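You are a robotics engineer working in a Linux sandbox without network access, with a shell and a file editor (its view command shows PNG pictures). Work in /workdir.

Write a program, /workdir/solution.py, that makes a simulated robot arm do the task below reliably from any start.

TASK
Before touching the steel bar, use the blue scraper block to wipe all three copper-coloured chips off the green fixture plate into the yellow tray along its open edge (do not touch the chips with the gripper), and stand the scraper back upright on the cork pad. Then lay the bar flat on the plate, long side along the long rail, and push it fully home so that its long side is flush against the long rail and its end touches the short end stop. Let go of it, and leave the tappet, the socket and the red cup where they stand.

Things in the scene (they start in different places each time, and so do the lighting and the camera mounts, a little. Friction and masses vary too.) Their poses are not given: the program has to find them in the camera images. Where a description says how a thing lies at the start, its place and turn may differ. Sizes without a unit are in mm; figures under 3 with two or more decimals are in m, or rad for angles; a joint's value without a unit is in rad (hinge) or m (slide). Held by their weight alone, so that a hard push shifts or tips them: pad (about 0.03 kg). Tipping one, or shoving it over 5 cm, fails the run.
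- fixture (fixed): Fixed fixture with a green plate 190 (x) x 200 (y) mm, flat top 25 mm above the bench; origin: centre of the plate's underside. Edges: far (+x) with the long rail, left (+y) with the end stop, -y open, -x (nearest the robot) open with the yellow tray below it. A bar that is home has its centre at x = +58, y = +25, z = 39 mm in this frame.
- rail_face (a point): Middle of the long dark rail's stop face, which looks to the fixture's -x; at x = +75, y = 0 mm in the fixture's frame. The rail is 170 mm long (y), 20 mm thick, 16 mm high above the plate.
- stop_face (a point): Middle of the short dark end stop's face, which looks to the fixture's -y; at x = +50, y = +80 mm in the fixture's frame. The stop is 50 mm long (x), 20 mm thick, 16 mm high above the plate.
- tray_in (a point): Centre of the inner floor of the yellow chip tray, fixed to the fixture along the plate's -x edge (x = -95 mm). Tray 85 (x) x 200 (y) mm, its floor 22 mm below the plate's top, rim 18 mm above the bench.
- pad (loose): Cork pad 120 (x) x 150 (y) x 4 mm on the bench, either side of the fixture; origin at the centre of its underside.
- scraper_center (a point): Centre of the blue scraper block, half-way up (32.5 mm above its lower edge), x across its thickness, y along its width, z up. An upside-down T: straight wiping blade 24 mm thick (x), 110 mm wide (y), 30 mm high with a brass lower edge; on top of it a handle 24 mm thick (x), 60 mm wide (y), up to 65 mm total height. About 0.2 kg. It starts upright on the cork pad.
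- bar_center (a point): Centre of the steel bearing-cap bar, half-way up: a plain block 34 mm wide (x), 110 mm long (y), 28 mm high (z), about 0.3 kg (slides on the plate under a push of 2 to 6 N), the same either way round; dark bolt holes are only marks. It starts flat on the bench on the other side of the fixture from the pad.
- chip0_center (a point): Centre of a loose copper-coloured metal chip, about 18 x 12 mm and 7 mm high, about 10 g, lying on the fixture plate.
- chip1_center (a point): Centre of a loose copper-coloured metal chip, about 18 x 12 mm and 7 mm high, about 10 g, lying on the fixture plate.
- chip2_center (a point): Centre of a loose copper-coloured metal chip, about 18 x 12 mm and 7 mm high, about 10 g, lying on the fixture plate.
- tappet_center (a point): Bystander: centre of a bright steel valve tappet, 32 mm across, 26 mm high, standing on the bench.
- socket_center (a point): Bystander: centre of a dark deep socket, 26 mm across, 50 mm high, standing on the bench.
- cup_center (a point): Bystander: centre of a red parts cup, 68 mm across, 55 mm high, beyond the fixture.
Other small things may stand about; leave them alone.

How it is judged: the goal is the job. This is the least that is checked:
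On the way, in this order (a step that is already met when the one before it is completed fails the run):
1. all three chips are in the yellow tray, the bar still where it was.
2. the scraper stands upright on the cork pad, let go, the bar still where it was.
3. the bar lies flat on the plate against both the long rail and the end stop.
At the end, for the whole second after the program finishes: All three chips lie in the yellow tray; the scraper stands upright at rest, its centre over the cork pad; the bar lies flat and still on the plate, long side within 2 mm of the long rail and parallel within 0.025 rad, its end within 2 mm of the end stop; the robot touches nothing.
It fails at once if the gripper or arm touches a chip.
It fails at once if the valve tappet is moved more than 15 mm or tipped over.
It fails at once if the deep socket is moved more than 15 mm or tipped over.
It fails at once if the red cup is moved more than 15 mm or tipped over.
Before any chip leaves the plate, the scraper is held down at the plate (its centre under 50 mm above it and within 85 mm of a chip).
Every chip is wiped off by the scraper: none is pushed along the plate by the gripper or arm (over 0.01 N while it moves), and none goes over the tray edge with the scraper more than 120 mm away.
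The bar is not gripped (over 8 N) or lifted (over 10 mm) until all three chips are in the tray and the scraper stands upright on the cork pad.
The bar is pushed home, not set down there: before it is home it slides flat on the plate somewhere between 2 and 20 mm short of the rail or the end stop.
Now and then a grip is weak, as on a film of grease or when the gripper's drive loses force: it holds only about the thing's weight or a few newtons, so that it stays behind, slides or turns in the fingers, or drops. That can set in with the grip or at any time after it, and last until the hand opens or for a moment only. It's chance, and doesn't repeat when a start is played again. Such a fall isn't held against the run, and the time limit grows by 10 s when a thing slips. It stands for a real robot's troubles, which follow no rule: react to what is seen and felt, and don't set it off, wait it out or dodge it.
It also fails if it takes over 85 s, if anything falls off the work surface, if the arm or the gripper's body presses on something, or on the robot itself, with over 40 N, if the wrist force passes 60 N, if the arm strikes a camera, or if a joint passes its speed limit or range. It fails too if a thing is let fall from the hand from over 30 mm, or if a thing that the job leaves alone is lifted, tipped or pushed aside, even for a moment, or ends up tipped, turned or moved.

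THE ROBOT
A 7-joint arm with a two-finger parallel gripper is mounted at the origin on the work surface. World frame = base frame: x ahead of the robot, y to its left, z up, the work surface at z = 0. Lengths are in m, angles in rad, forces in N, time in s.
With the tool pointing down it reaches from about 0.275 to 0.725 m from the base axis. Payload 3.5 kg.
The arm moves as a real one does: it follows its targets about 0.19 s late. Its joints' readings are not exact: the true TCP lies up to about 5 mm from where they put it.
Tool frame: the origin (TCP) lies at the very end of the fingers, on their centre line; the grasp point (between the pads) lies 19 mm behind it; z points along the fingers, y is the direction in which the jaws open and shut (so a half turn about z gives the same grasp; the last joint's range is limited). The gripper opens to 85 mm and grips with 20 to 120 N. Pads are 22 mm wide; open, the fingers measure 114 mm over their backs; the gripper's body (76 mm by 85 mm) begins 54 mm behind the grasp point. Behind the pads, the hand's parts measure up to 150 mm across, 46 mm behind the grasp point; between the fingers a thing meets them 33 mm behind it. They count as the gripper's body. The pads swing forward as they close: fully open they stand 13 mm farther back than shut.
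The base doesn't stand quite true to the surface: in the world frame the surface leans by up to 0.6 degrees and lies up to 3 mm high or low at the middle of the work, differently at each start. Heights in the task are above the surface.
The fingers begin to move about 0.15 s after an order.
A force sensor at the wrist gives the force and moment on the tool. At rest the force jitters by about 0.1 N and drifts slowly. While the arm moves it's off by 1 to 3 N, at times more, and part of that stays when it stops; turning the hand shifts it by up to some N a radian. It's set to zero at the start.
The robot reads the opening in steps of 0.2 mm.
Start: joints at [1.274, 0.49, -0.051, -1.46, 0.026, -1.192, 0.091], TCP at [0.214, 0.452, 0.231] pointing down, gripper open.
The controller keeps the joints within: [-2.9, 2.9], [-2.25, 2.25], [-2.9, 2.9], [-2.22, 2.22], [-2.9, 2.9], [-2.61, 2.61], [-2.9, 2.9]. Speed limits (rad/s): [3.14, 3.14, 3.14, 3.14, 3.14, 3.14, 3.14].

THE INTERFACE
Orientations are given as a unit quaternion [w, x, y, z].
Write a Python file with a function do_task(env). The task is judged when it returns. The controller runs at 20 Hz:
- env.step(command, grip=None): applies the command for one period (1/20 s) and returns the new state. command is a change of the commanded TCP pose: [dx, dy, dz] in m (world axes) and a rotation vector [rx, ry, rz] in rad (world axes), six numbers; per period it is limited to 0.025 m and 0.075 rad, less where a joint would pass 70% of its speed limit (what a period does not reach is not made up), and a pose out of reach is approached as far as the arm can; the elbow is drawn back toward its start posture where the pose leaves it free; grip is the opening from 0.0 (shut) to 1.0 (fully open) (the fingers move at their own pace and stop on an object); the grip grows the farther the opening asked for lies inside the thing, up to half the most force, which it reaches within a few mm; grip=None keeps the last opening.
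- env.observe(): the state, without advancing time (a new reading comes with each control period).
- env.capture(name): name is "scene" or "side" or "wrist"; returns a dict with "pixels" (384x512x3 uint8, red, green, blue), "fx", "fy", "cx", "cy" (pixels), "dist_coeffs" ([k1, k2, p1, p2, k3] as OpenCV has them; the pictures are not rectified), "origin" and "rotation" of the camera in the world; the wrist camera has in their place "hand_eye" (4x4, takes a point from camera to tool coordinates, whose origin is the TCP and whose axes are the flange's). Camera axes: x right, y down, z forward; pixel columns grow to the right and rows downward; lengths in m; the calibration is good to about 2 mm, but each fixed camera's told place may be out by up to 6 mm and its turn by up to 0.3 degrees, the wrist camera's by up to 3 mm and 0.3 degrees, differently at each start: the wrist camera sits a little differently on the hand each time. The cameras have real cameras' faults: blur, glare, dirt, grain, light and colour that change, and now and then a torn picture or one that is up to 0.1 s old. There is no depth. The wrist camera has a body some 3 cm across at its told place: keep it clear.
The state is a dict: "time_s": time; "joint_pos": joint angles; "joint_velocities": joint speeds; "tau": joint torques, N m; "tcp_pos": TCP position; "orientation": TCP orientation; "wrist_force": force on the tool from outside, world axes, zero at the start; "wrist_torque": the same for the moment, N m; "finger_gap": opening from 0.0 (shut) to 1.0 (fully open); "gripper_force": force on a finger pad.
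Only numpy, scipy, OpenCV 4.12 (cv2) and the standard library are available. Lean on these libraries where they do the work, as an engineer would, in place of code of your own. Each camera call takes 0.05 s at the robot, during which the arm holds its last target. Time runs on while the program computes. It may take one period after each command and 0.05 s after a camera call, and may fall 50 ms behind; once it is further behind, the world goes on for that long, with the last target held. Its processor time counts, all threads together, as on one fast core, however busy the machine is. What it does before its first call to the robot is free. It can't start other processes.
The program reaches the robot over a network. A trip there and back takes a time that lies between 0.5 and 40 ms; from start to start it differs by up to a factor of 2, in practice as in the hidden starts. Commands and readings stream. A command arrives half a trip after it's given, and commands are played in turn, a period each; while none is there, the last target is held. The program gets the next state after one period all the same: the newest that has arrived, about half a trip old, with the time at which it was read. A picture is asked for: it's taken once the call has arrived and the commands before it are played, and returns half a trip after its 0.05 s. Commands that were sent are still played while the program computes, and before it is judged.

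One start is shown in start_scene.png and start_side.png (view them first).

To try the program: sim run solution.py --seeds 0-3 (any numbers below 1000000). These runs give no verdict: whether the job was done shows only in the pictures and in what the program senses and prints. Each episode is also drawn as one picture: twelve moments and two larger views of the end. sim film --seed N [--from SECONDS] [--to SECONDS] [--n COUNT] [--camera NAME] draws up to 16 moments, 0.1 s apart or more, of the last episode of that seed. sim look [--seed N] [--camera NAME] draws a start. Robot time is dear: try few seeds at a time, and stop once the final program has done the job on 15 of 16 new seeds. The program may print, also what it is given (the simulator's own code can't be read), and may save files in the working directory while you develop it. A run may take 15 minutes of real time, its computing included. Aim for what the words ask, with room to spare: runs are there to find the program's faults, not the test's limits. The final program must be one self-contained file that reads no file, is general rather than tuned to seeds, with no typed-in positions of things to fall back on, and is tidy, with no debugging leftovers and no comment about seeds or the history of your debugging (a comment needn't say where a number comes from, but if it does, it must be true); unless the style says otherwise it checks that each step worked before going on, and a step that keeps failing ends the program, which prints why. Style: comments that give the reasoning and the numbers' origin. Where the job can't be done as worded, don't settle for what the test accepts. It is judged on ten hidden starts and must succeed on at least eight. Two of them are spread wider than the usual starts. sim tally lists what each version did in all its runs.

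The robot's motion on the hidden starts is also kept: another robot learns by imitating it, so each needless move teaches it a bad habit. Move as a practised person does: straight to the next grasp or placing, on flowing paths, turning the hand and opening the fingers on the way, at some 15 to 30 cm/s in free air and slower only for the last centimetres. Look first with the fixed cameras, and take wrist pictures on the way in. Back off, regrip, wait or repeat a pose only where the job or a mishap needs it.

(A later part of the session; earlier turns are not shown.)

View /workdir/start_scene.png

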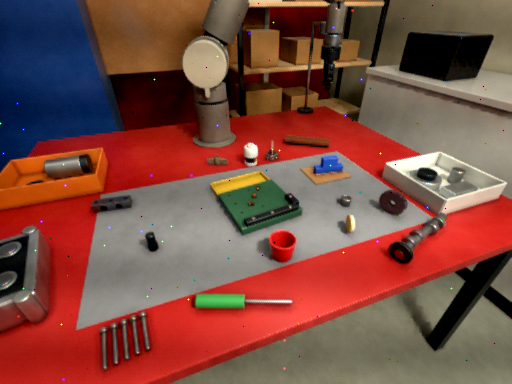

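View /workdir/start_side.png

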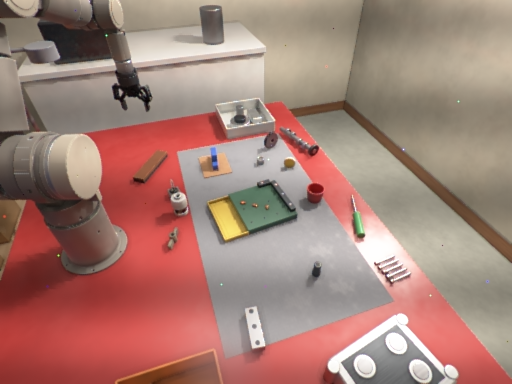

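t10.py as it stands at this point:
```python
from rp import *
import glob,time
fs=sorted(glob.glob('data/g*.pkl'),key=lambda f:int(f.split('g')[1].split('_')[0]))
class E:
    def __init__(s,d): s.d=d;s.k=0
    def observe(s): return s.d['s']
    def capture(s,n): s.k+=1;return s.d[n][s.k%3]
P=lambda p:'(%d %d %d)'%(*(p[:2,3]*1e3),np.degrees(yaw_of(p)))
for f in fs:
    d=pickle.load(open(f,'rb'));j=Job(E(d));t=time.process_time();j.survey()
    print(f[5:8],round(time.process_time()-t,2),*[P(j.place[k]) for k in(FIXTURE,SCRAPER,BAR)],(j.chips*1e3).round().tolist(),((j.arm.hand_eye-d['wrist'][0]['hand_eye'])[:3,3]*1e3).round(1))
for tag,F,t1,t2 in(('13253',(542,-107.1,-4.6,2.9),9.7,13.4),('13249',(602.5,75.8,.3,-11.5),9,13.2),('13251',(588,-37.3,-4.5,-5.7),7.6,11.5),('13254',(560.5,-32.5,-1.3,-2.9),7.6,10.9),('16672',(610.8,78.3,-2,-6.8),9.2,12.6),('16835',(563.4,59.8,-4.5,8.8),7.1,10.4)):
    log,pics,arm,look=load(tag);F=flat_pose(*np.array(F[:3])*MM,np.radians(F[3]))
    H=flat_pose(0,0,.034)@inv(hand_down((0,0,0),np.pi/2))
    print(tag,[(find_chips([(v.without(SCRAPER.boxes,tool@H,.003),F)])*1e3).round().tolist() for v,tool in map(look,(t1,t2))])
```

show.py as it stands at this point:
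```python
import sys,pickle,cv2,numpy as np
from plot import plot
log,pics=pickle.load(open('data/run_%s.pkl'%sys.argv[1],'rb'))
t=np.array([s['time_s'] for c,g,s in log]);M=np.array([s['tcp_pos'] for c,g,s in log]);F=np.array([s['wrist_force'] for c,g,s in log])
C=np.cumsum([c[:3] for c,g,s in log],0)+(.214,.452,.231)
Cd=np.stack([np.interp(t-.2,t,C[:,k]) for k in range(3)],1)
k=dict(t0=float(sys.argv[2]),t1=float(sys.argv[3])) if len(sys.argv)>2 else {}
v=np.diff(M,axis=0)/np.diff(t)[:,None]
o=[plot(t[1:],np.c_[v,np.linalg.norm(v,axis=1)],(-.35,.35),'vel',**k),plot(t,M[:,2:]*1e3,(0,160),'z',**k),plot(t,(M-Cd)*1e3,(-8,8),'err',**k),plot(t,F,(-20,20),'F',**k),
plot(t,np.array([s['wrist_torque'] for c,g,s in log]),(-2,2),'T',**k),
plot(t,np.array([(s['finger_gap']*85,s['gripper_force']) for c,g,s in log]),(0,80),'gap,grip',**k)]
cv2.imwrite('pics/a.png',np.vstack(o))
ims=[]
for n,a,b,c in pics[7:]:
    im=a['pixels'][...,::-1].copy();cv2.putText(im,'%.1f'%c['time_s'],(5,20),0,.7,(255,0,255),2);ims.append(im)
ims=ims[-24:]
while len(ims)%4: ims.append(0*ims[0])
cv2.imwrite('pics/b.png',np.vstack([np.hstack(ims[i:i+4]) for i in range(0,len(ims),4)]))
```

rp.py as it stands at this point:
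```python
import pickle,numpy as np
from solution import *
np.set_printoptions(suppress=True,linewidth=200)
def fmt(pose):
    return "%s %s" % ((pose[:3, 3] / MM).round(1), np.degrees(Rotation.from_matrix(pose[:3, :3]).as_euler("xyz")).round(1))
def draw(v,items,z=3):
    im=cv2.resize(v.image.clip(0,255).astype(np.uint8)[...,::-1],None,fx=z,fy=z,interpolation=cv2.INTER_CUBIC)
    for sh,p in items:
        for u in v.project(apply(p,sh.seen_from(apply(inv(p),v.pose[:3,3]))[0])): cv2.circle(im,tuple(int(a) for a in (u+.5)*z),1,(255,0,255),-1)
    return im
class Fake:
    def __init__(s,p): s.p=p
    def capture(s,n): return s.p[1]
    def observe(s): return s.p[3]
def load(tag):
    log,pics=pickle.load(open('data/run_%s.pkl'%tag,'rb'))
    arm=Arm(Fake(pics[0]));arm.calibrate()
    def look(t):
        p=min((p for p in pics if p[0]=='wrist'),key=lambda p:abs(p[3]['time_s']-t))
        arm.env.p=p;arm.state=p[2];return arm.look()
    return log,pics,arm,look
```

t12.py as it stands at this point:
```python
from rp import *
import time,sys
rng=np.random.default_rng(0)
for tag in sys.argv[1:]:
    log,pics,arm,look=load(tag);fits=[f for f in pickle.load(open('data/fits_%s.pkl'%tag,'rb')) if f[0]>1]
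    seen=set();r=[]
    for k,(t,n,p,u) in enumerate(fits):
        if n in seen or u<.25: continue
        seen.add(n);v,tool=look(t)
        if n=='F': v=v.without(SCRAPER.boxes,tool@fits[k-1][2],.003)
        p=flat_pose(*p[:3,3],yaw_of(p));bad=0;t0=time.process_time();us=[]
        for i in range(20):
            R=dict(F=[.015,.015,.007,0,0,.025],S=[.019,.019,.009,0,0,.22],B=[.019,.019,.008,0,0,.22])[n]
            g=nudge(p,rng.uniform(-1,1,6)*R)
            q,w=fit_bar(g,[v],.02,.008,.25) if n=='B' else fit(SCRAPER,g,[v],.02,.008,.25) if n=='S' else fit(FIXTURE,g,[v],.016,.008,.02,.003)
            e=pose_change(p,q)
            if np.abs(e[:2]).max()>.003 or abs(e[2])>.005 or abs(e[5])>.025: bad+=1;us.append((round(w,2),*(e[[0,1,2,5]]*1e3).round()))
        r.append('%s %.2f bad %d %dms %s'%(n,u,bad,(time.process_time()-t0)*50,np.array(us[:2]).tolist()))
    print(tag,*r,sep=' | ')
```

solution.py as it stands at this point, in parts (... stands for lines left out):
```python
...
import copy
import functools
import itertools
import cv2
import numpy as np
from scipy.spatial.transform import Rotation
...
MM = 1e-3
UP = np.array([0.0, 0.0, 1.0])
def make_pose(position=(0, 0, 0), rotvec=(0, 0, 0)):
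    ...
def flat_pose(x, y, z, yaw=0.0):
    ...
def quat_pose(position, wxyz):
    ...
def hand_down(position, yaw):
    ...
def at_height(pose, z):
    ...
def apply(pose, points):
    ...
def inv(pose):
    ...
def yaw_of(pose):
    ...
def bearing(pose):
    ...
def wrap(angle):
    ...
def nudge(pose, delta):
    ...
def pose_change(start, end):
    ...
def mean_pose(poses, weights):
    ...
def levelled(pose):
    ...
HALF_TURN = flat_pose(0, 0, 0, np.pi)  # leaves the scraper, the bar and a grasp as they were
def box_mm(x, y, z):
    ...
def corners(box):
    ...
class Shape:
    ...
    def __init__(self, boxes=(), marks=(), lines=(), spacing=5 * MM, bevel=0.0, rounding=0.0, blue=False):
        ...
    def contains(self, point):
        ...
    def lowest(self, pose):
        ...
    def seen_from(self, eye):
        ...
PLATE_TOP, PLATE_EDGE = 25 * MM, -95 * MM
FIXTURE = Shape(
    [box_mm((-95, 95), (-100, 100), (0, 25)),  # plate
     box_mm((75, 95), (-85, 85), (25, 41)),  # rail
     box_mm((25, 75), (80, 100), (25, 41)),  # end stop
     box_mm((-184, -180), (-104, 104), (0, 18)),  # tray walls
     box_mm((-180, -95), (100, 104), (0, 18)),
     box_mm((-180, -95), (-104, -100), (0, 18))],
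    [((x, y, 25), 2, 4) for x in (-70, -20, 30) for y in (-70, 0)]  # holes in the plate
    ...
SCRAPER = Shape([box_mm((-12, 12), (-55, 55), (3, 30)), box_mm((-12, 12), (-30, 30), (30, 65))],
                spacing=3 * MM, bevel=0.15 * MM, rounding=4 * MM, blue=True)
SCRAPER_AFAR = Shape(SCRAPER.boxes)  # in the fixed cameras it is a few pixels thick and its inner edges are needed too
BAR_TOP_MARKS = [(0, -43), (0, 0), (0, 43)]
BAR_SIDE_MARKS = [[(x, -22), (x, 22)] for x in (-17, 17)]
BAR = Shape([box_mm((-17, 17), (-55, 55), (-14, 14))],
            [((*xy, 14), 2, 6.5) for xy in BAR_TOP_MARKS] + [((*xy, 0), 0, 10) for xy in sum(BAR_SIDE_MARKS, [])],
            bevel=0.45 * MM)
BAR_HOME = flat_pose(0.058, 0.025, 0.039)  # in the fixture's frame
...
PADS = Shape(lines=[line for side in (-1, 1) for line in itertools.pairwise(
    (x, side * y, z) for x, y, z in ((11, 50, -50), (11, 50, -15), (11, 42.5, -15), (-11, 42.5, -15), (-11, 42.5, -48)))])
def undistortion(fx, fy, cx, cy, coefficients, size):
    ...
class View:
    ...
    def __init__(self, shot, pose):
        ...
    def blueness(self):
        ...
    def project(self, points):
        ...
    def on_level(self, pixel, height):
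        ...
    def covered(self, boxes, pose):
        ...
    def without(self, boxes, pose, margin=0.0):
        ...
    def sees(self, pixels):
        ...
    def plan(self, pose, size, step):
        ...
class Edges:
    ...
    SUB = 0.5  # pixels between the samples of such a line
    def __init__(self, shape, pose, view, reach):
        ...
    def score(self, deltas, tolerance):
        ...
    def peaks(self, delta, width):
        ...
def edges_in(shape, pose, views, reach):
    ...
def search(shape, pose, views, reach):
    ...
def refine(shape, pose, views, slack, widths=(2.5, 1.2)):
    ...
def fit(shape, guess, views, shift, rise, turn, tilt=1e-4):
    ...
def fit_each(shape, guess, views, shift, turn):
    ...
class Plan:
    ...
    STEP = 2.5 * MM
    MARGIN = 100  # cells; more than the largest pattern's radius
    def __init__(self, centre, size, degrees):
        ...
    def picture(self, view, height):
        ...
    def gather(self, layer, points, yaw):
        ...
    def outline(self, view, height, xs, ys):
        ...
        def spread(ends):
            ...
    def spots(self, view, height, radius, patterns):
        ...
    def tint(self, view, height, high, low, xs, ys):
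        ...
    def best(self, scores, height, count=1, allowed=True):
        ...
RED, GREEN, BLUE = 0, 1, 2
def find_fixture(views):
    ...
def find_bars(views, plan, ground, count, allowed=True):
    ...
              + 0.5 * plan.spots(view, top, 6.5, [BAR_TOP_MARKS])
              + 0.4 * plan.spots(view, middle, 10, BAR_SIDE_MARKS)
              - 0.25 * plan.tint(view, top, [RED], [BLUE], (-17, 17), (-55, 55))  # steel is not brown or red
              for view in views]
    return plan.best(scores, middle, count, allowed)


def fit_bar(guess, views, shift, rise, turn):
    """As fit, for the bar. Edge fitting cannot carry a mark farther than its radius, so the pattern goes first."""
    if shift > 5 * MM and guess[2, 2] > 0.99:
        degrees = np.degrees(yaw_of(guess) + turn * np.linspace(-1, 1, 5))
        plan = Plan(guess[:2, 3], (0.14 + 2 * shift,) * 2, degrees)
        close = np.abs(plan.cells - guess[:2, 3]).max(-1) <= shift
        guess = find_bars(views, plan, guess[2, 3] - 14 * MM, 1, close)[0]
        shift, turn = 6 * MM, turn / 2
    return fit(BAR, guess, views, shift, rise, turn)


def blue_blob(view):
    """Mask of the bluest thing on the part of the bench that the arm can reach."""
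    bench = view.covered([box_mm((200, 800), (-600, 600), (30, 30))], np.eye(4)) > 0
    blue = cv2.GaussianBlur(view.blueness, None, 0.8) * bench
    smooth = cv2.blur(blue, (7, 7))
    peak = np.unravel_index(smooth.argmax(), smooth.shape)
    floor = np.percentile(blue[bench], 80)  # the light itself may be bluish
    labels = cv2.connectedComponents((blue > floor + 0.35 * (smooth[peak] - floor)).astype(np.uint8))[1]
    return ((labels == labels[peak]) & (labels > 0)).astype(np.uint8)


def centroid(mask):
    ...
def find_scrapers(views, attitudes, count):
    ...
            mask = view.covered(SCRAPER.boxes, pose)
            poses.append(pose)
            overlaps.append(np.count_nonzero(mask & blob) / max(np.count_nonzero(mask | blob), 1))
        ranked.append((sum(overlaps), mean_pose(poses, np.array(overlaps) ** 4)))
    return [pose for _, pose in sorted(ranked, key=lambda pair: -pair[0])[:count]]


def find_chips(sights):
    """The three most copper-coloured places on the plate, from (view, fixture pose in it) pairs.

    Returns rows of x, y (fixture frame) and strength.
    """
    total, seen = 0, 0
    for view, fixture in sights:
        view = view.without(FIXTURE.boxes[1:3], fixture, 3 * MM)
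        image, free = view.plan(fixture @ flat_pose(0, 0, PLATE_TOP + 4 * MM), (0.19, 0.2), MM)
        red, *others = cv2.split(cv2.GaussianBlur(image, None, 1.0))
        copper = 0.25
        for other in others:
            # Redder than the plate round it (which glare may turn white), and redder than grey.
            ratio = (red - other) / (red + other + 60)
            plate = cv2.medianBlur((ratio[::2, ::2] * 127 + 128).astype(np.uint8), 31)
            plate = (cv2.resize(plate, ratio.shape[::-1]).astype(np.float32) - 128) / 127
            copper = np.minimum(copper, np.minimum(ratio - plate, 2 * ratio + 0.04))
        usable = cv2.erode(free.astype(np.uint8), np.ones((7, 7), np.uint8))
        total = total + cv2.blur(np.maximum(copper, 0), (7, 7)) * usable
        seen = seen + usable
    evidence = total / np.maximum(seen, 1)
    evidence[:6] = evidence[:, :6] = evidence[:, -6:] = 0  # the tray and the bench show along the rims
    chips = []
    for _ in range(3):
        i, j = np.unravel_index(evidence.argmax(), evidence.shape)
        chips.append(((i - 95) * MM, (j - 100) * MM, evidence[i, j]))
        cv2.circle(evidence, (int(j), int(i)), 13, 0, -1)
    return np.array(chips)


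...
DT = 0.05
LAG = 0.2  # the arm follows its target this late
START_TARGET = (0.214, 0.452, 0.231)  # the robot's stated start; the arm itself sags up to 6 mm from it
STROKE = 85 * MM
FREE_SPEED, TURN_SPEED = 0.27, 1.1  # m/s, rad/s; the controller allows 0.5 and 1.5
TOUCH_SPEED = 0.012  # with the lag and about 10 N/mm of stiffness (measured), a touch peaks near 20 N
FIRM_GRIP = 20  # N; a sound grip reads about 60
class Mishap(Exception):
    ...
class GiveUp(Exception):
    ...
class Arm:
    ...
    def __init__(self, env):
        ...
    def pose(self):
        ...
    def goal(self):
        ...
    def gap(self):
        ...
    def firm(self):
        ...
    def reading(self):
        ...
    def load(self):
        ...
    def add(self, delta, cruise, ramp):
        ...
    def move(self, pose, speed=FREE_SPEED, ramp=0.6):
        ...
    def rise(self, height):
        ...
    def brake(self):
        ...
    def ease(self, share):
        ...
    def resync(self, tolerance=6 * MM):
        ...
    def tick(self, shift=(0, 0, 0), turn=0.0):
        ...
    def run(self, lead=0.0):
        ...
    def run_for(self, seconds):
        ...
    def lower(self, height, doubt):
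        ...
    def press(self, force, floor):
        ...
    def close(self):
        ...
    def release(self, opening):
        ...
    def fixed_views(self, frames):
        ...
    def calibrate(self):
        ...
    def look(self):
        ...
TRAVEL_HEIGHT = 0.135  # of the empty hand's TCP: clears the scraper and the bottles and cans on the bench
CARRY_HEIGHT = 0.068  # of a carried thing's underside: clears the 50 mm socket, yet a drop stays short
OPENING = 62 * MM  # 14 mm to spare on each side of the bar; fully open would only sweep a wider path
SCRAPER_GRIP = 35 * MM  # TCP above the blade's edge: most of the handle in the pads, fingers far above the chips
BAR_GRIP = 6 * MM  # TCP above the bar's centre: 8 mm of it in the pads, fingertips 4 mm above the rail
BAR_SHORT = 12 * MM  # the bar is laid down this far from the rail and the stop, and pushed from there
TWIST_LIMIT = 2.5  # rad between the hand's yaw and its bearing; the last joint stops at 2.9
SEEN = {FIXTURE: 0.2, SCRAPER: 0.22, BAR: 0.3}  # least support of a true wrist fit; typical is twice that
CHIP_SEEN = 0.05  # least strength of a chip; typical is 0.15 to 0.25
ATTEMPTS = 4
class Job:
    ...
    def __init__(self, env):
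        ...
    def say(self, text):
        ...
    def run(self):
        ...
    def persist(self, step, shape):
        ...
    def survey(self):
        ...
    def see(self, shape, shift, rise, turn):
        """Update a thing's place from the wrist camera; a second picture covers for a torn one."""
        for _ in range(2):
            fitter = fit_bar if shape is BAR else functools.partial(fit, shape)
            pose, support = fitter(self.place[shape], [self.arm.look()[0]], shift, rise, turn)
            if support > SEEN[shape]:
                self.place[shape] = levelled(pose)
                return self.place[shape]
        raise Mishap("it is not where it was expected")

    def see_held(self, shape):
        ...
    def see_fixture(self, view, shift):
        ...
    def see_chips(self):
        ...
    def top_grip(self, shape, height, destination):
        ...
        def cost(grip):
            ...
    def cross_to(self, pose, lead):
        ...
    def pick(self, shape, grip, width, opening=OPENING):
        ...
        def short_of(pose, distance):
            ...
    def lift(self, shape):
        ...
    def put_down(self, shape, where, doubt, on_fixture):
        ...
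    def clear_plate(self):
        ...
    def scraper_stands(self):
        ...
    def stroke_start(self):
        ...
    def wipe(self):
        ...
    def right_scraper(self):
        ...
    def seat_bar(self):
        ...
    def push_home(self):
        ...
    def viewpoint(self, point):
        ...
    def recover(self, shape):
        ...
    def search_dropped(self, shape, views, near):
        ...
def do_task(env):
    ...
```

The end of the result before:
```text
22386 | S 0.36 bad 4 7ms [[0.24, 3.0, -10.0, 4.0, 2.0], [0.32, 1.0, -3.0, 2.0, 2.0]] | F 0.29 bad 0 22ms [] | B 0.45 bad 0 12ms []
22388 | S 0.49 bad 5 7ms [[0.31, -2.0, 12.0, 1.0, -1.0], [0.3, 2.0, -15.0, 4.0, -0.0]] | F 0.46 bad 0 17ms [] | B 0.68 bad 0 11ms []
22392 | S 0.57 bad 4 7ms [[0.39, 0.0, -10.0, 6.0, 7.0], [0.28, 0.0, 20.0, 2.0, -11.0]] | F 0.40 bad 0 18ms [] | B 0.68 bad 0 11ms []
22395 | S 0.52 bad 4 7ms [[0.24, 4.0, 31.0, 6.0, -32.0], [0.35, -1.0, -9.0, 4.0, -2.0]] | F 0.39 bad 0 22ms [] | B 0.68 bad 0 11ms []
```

```bash
cd /workdir; python3 - <<'E'
s=open('solution.py').read()
a=s.index("def fit_bar(");b=s.index("def blue_blob(")
s=s[:a]+s[b:]
s=s.replace('''def find_chips(sights):''','''def locate(shape, guess, view, shift, rise, turn):
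    """As fit, for the scraper or the bar. Their short ends and round marks guide a fit over a few mm only,
    so a poorer guess is first mended by a pattern search."""
    if shift > 10 * MM and guess[2, 2] > 0.99:
        yaws = yaw_of(guess) + turn * np.linspace(-1, 1, 5)
        if shape is SCRAPER:
            guess = find_scrapers([view], [flat_pose(0, 0, guess[2, 3], yaw) for yaw in yaws], 1)[0]
        else:
            plan = Plan(guess[:2, 3], (0.14 + 2 * shift,) * 2, np.degrees(yaws))
            close = np.abs(plan.cells - guess[:2, 3]).max(-1) <= shift
            guess = find_bars([view], plan, guess[2, 3] - 14 * MM, 1, close)[0]
        shift, turn = 6 * MM, turn / 2
    return fit(shape, guess, [view], shift, rise, turn)


def find_chips(sights):''')
s=s.replace('''            fitter = fit_bar if shape is BAR else functools.partial(fit, shape)
            pose, support = fitter(self.place[shape], [self.arm.look()[0]], shift, rise, turn)
''','''            pose, support = locate(shape, self.place[shape], self.arm.look()[0], shift, rise, turn)
''')
s=s.replace('''    bench = view.covered([box_mm((200, 800), (-600, 600), (30, 30))], np.eye(4)) > 0
''','''    centimetres = np.array([[0, 0.01, 0.2], [0.01, 0, -0.6], [0, 0, 0.03], [0, 0, 1]])  # x 0.2 to 0.8, y -0.6 to 0.6
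    warp = view.matrix @ (inv(view.pose) @ centimetres)[:3]
    bench = (cv2.warpPerspective(np.ones((61, 121), np.uint8), warp, view.free.shape[::-1]) & view.free) > 0
''')
open('solution.py','w').write(s)
s=open('t12.py').read()
s=s.replace("fit_bar(g,[v],","locate(BAR,g,v,").replace("fit(SCRAPER,g,[v],","locate(SCRAPER,g,v,")
open('t12.py','w').write(s)
E
OPENBLAS_NUM_THREADS=1 python3 t12.py 22386 22388 22392 22395;OPENBLAS_NUM_THREADS=1 python3 t10.py | head -12 | cut -c1-60
echo "('S',170,8)" > faults/a.txt; echo "('S',330,8)" > faults/b.txt; echo "('B',200,8)" > faults/c.txt; echo "('B',290,8)" > faults/d.txt; sim run dev.py --seeds 12-15
```

```text
22386 | S 0.36 bad 0 13ms [] | F 0.29 bad 0 22ms [] | B 0.45 bad 0 13ms []
22388 | S 0.49 bad 0 13ms [] | F 0.46 bad 0 18ms [] | B 0.68 bad 0 11ms []
22392 | S 0.57 bad 0 12ms [] | F 0.40 bad 0 18ms [] | B 0.68 bad 0 10ms []
22395 | S 0.52 bad 0 12ms [] | F 0.39 bad 0 20ms [] | B 0.68 bad 0 10ms []
g0_ 0.55 (604 83 -13) (473 -187 15) (591 330 -35) [[-60.0, 5
g1_ 0.47 (570 -83 -11) (465 -374 2) (356 376 -10) [[-15.0, -
g2_ 0.47 (638 -47 12) (537 -427 -13) (499 373 -6) [[-9.0, 31
g3_ 0.46 (549 -110 2) (481 -412 -16) (395 386 3) [[-17.0, -2
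g4_ 0.46 (599 79 -12) (489 -226 4) (441 304 13) [[-29.0, 31.
g5_ 0.47 (592 -36 -5) (447 252 -17) (538 -391 -5) [[0.0, 25.
g6_ 0.45 (563 -30 -3) (486 311 -19) (566 -300 32) [[-23.0, 2
g7_ 0.45 (609 81 -7) (506 -273 19) (483 291 -5) [[-5.0, -28.
g8_ 0.44 (571 52 8) (489 325 -9) (377 -288 -29) [[-57.0, -2.
g9_ 0.44 (612 -73 8) (495 290 2) (360 -261 -38) [[3.0, 31.0]
g10 0.43 (616 -50 -10) (479 -308 0) (363 239 0) [[-8.0, -32.
g11 0.43 (638 -69 -13) (518 256 -5) (451 -325 -7) [[-29.0, -
seed 12: ran (36.35 s, 1.39 s of it while the program computed)
  peaks (forces smoothed over 0.04 s; joint_speed as a share of its limit): {'wrist_N': 20.26, 'joint_speed': 0.26}
  printed:
    tag 29864 ('B', 200, 8)
      touch True -2.0; 12.7 s  the plate is clear
      touch True -0.0; 16.8 s  the scraper stands on its pad
      INJECT B 22.875 [0.583 0.185 0.089]
     23.6 s  seat_bar: it slipped out of the fingers
      dropped at [622.8 115.   36.6] [ -0.    0.  -11.7] 0.57
      touch True 0.7; 34.9 s  the bar is home: -0.1 mm from the rail, -0.4 mm from the stop, 0.001 rad askew
      sup P0.40 F0.38 F0.39 A0.46 A0.38 B0.38 B0.32 B0.21 B0.09 B0.26 B0.27 S0.60 S0.52 S0.48 S0.45 F0.42 S0.45 S0.50 S0.48 B0.69 B0.63 B0.61 B0.70 B0.61 B0.53 B0.57 F0.37 F0.39 B0.67
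seed 13: ran (36.4 s, 1.4 s of it while the program computed)
  peaks (forces smoothed over 0.04 s; joint_speed as a share of its limit): {'wrist_N': 21.39, 'joint_speed': 0.29}
  printed:
    tag 29866 ('B', 290, 8)
      touch True -1.7; 12.7 s  the plate is clear
      touch True -0.1; 16.6 s  the scraper stands on its pad
      INJECT B 23.1417 [0.544 0.107 0.088]
     23.8 s  seat_bar: it slipped out of the fingers
      dropped at [556.5  37.4  35.3] [-0.  -0.   8.5] 0.67
      touch True -0.5; 35.0 s  the bar is home: -0.4 mm from the rail, -0.1 mm from the stop, 0.000 rad askew
      sup P0.49 F0.47 F0.42 A0.53 A0.45 B0.52 B0.46 B0.38 B0.20 B0.39 B0.46 S0.60 S0.58 S0.55 S0.42 F0.50 S0.49 S0.58 S0.57 B0.69 B0.59 B0.55 B0.69 B0.61 B0.59 B0.59 F0.50 F0.50 B0.72
seed 14: ran (43.59 s, 1.71 s of it while the program computed)
  peaks (forces smoothed over 0.04 s; joint_speed as a share of its limit): {'wrist_N': 13.57, 'joint_speed': 0.35}
  printed:
    tag 29868 ('S', 330, 8)
      touch True 2.0;  6.3 s  clear_plate: the grip gave way as it was lifted
      dropped at [516.3 361.6  -1.2] [-0.  -0.  -0.9] 0.37
      INJECT S 14.3583 [0.579 0.23  0.101]
     15.0 s  clear_plate: it slipped out of the fingers
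      dropped at [614.8 163.1  12.2] [ 17.3   4.8 175.6] 0.4
      touch True 0.3; 26.5 s  the plate is clear
      touch True 2.6; 30.3 s  the scraper stands on its pad
      touch True -0.2; 42.1 s  the bar is home: -0.1 mm from the rail, -0.1 mm from the stop, 0.004 rad askew
      sup P0.44 F0.41 F0.33 A0.47 A0.33 B0.48 B0.51 B0.32 B0.17 B0.28 B0.23 S0.52 S0.43 S0.51 S0.45 S0.42 S0.45 S0.36 S0.33 S0.33 S0.32 S0.40 F0.39 S0.41 S0.47 S0.46 B0.69 B0.55 B0.55 B0.56 F0.42 F0.41 B0.58
seed 15: ran (41.03 s, 1.86 s of it while the program computed)
  peaks (forces smoothed over 0.04 s; joint_speed as a share of its limit): {'wrist_N': 24.75, 'joint_speed': 0.41}
  printed:
    tag 29865 ('S', 170, 8)
      INJECT S 6.1333 [0.513 0.202 0.102]
      6.8 s  clear_plate: it slipped out of the fingers
      dropped at [559.  144.3   9.3] [ 16.4   0.6 171.7] 0.41
      touch True 0.7; 18.8 s  the plate is clear
      touch True 0.4; 22.2 s  the scraper stands on its pad
     27.5 s  seat_bar: it slipped out of the fingers
      dropped at [ 433.  -200.6    6.6] [ 0.   0.  41.9] 0.59
      touch True 1.2; 39.5 s  the bar is home: -0.0 mm from the rail, 0.4 mm from the stop, 0.002 rad askew
      sup P0.49 F0.37 F0.40 A0.36 A0.42 B0.38 B0.52 B0.20 B0.18 B0.29 B0.26 S0.49 S0.46 S0.40 S0.32 S0.31 S0.34 S0.35 S0.35 F0.42 S0.35 S0.47 S0.46 B0.65 B0.53 B0.67 B0.54 B0.53 B0.56 F0.47 F0.52 B0.66
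seed 12 drawn, picture: /workdir/pics/film_31_12.png
seed 13 drawn, picture: /workdir/pics/film_31_13.png
seed 14 drawn, picture: /workdir/pics/film_31_14.png
seed 15 drawn, picture: /workdir/pics/film_31_15.png
4 run
```

View /workdir/pics/film_31_14.png

```bash
cd /workdir; python3 show.py 29865; python3 show.py 29865 20 41; sim tally
```

View /workdir/pics/a.png

View /workdir/pics/b.png

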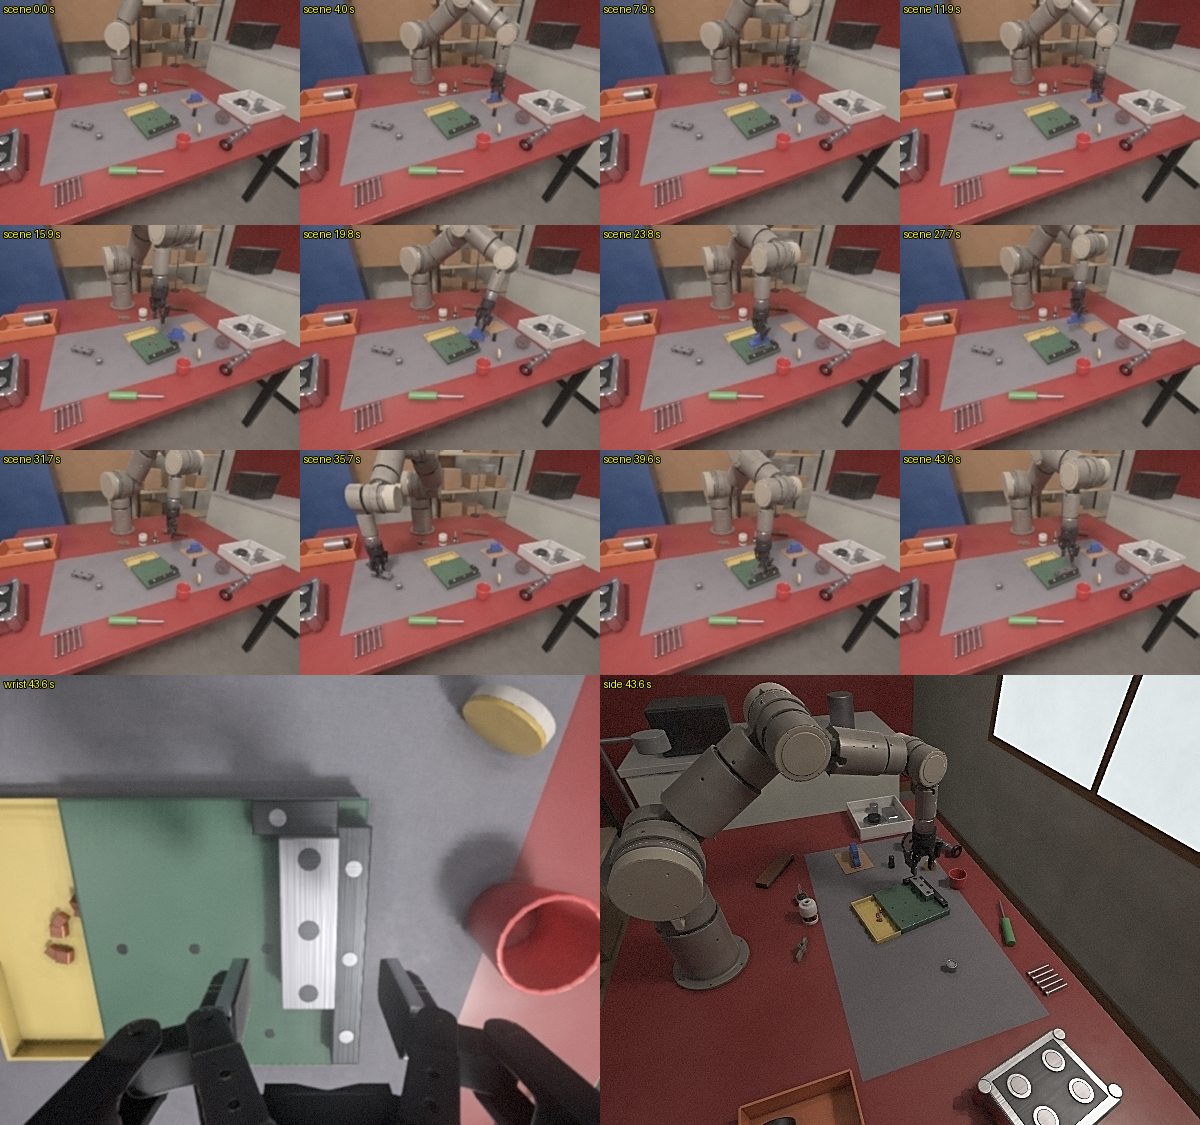

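```text
version 1, grab.py: 1 runs, on seeds 0; peak wrist force 0 N, highest fall 0 mm, largest shift of a thing to be left alone 0 mm
version 2, grab.py: 11 runs, on seeds 1-11; peak wrist force 0 N, highest fall 0 mm, largest shift of a thing to be left alone 0 mm
version 3, survey.py: 1 runs, on seeds 0; peak wrist force 2 N, highest fall 0 mm, largest shift of a thing to be left alone 0 mm
version 4, calib.py: 2 runs, on seeds 1-2; peak wrist force 46 N, highest fall 0 mm, largest shift of a thing to be left alone 0 mm
version 5, dev.py: 8 runs, on seeds 1-8; peak wrist force 26 N, highest fall 8 mm, largest shift of a thing to be left alone 0 mm
version 6, dev.py: 8 runs, on seeds 0,9-15; peak wrist force 25 N, highest fall 31 mm, largest shift of a thing to be left alone 0 mm
The program as it stands hasn't run.
```

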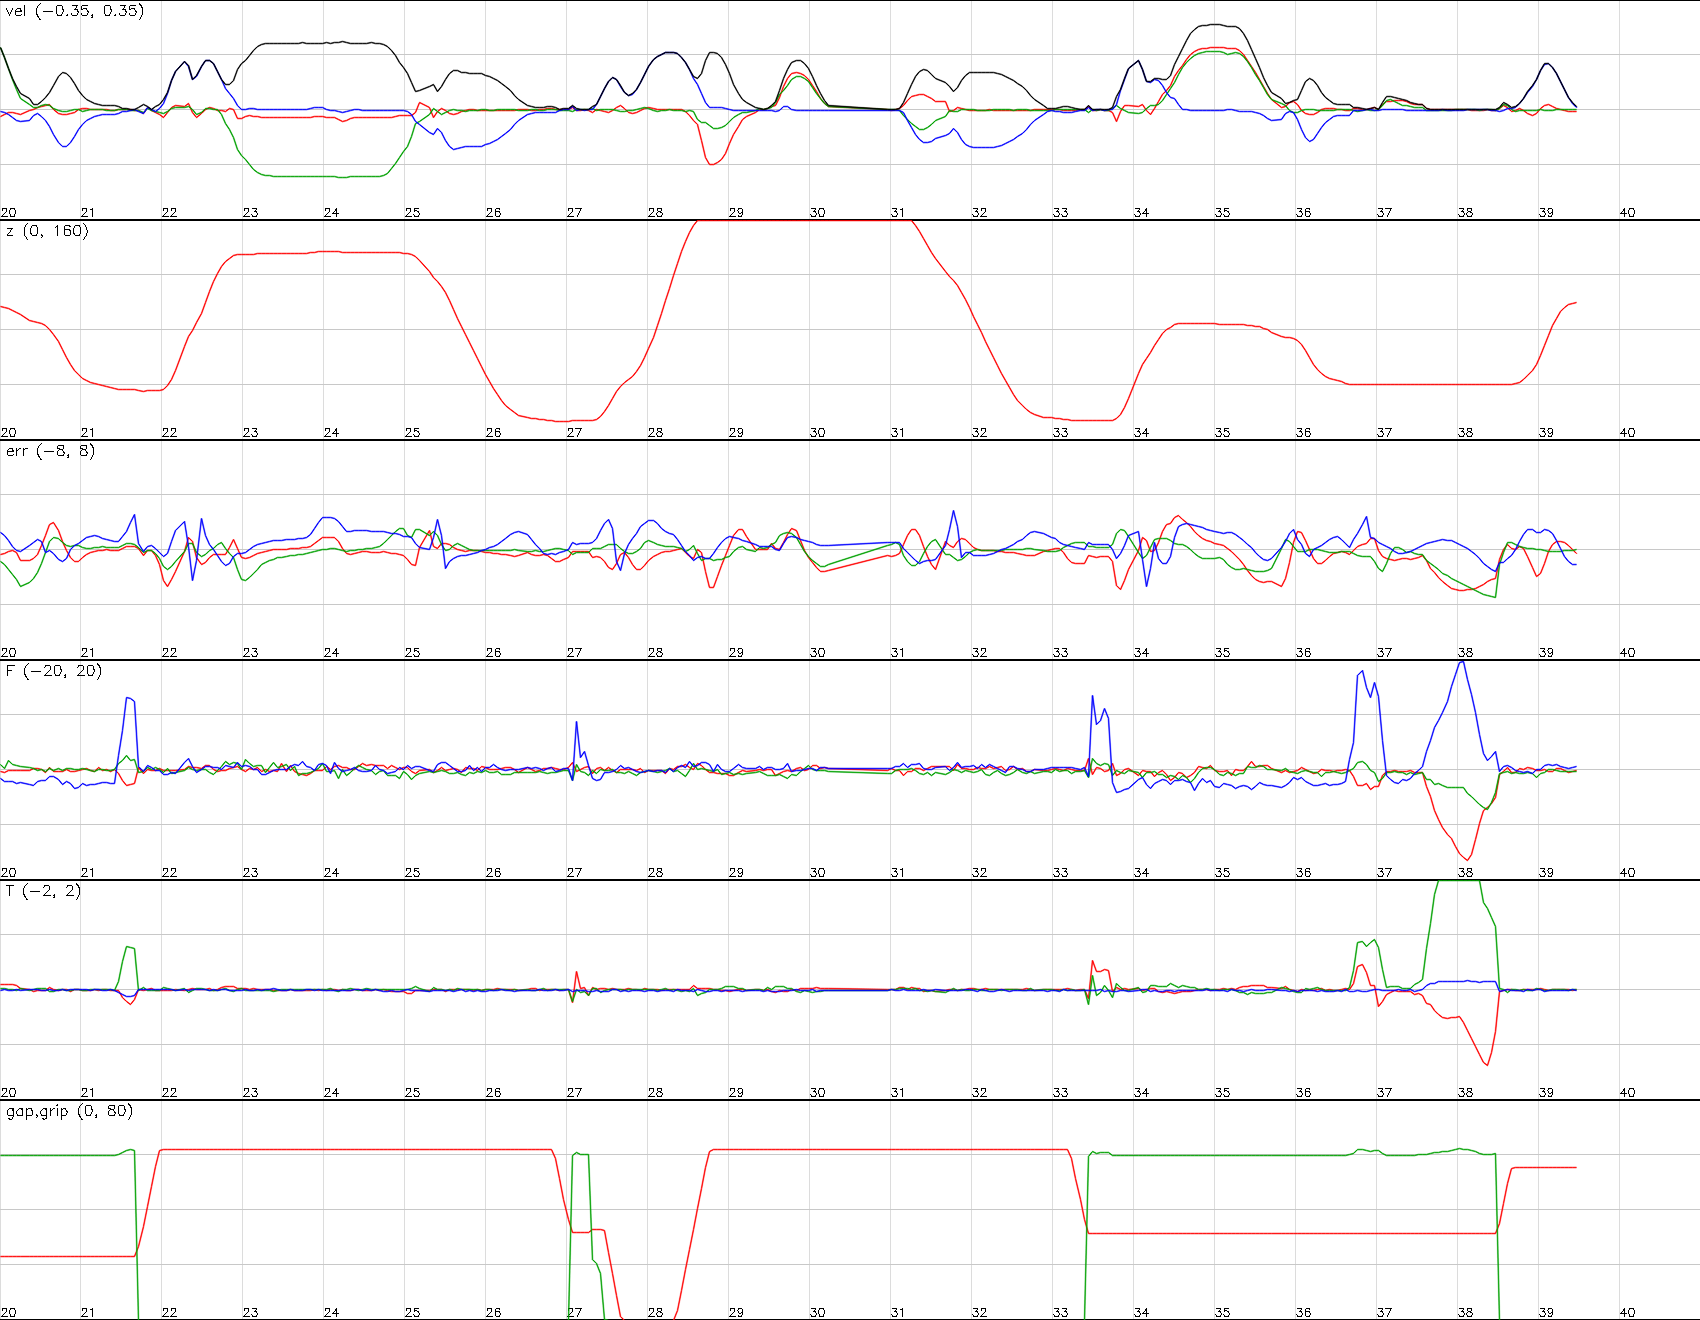

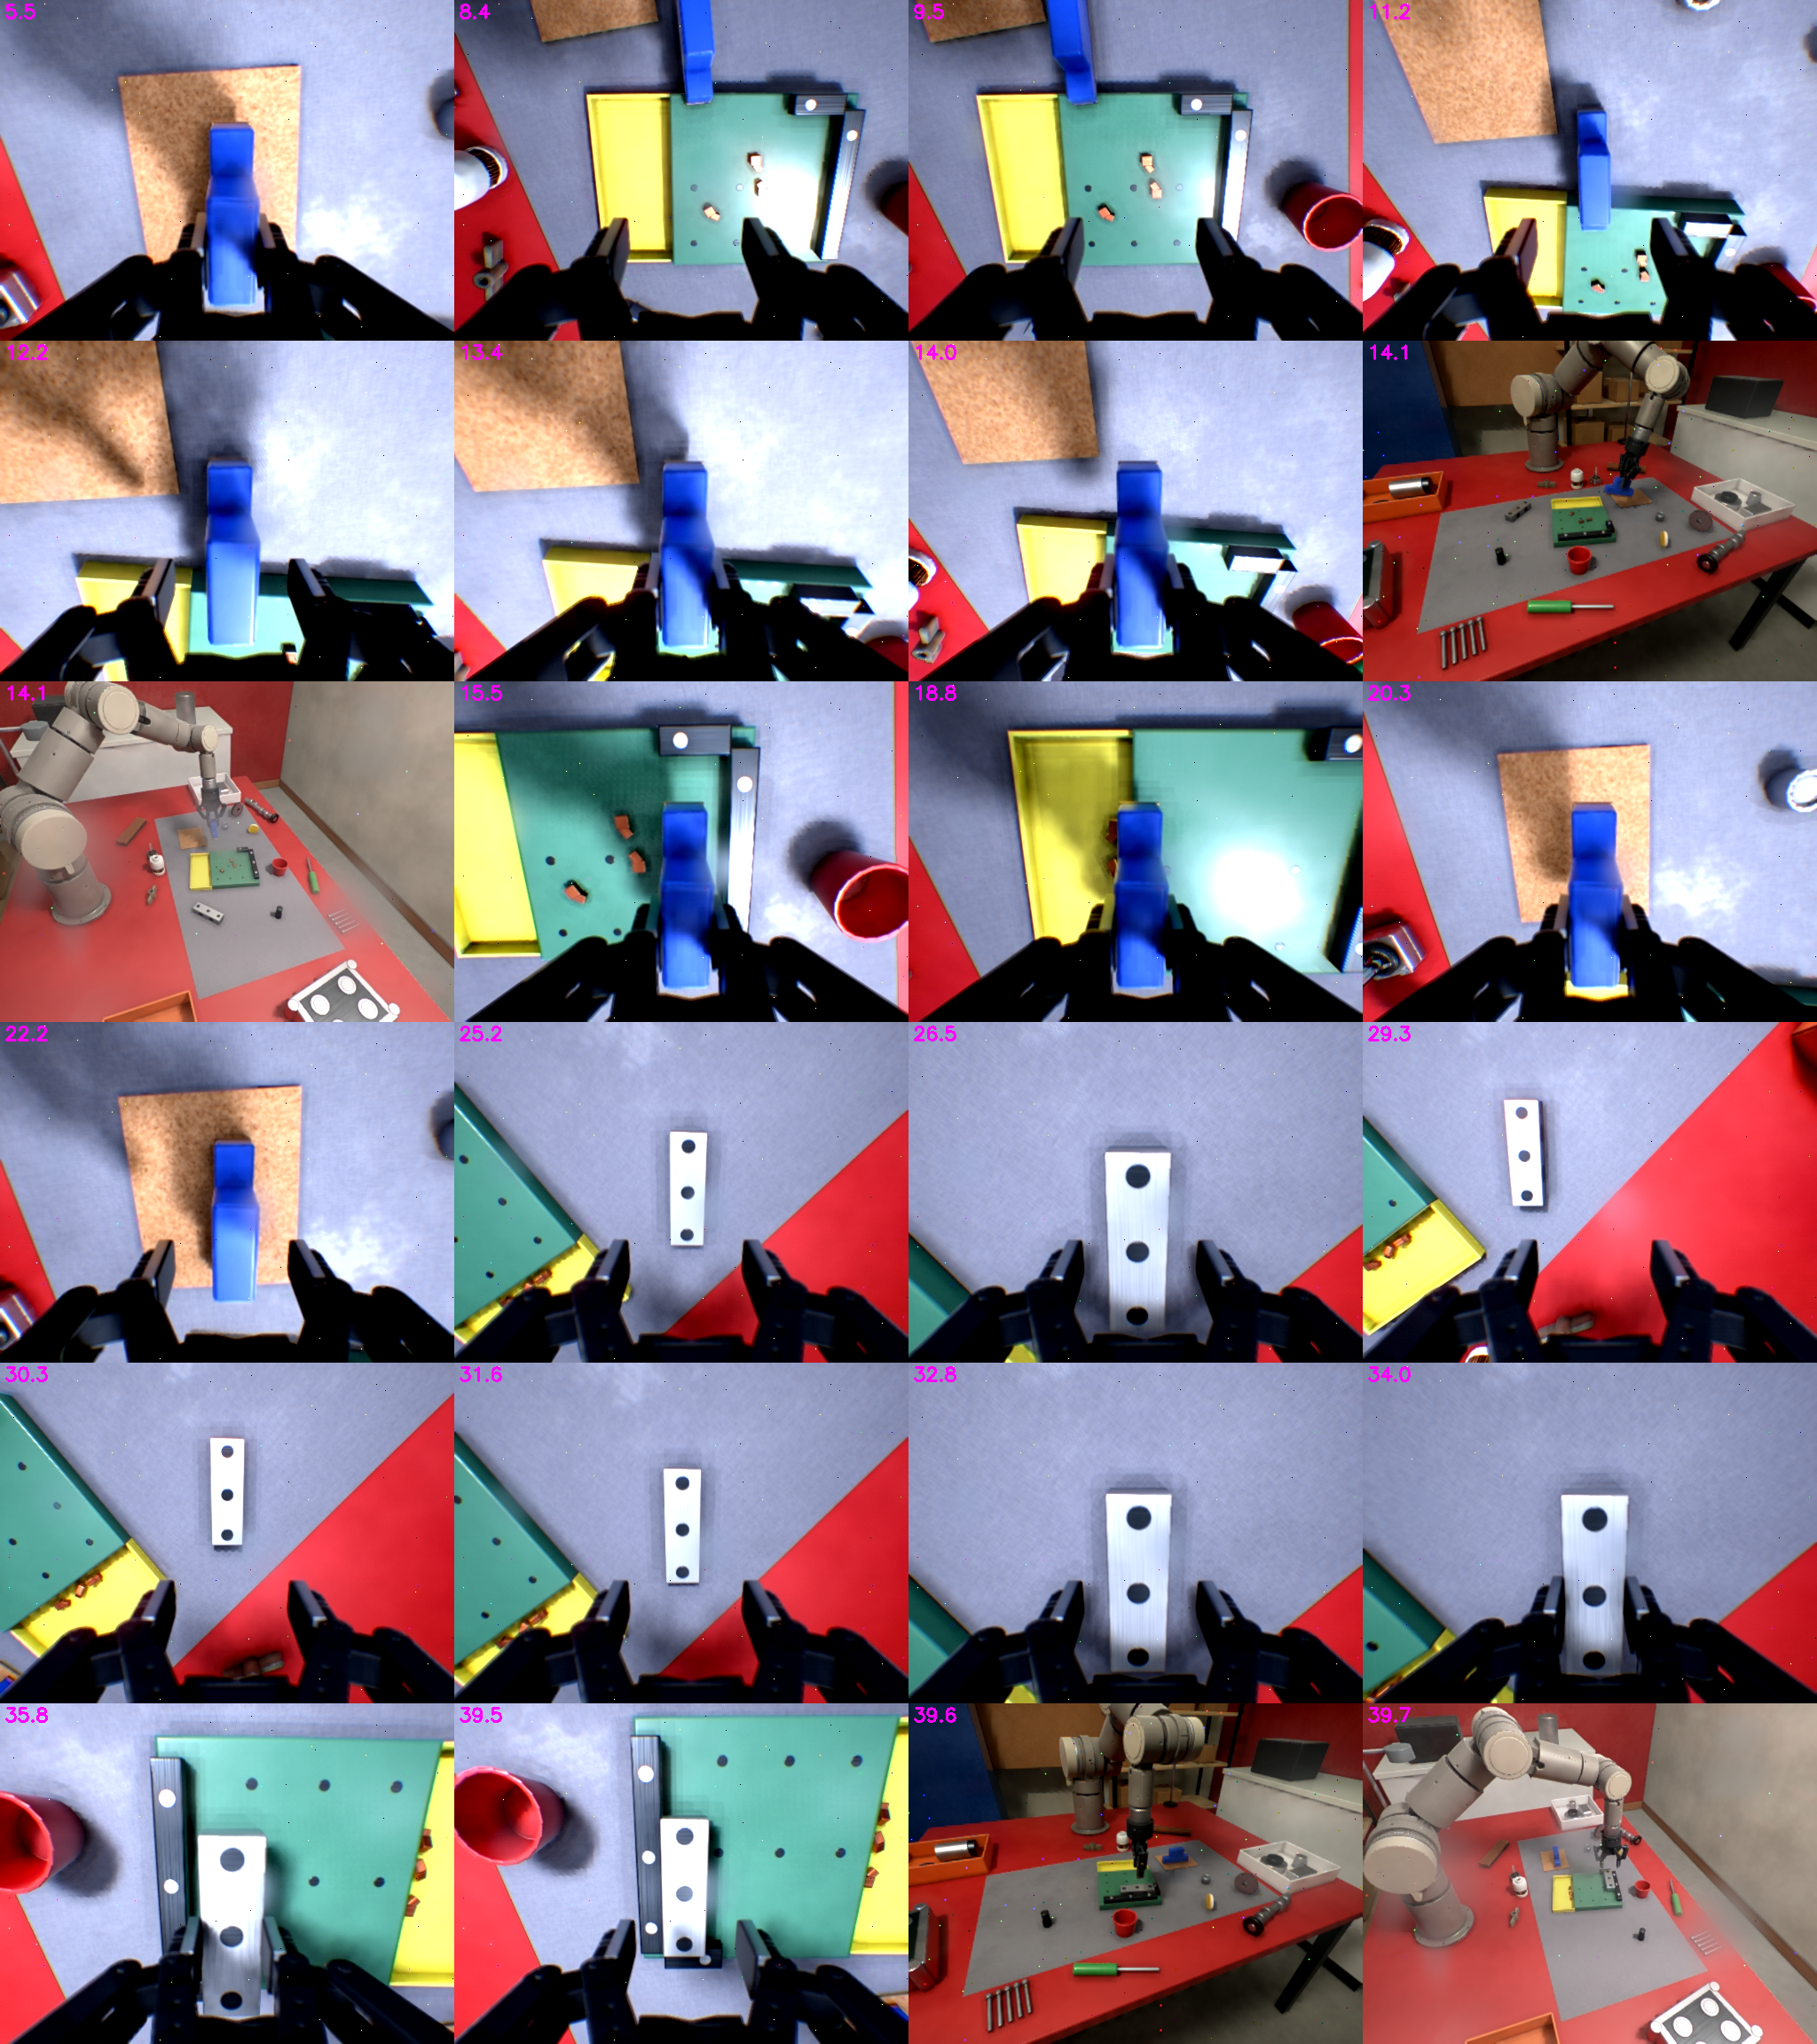

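```bash
cd /workdir; cat > tray.py <<'E'
import sys
from rp import *
o=[]
for tag in sys.argv[1:]:
    log,pics,arm,look=load(tag);fits=pickle.load(open('data/fits_%s.pkl'%tag,'rb'))
    F=[p for t,n,p,u in fits if n=='F']
    sh=pics[-1][1];v=View(sh,quat_pose(sh['origin'],sh['rotation']))
    a=v.plan(F[1]@flat_pose(-.125,0,.006),(.13,.2),.0005)[0]
    w=look(99)[0];b=w.plan(F[-1]@flat_pose(-.125,0,.008),(.13,.2),.0005)[0]
    a[190,::4]=b[190,::4]=(255,0,255)
    o.append(np.vstack([a,b])[...,::-1].clip(0,255).astype(np.uint8))
while len(o)%4:o.append(0*o[0])
cv2.imwrite('pics/a.png',np.vstack([np.hstack(o[i:i+4]) for i in range(0,len(o),4)]))
E
python3 tray.py 22386 22388 22392 22395 29864 29866 29868 29865
```

View /workdir/pics/a.png

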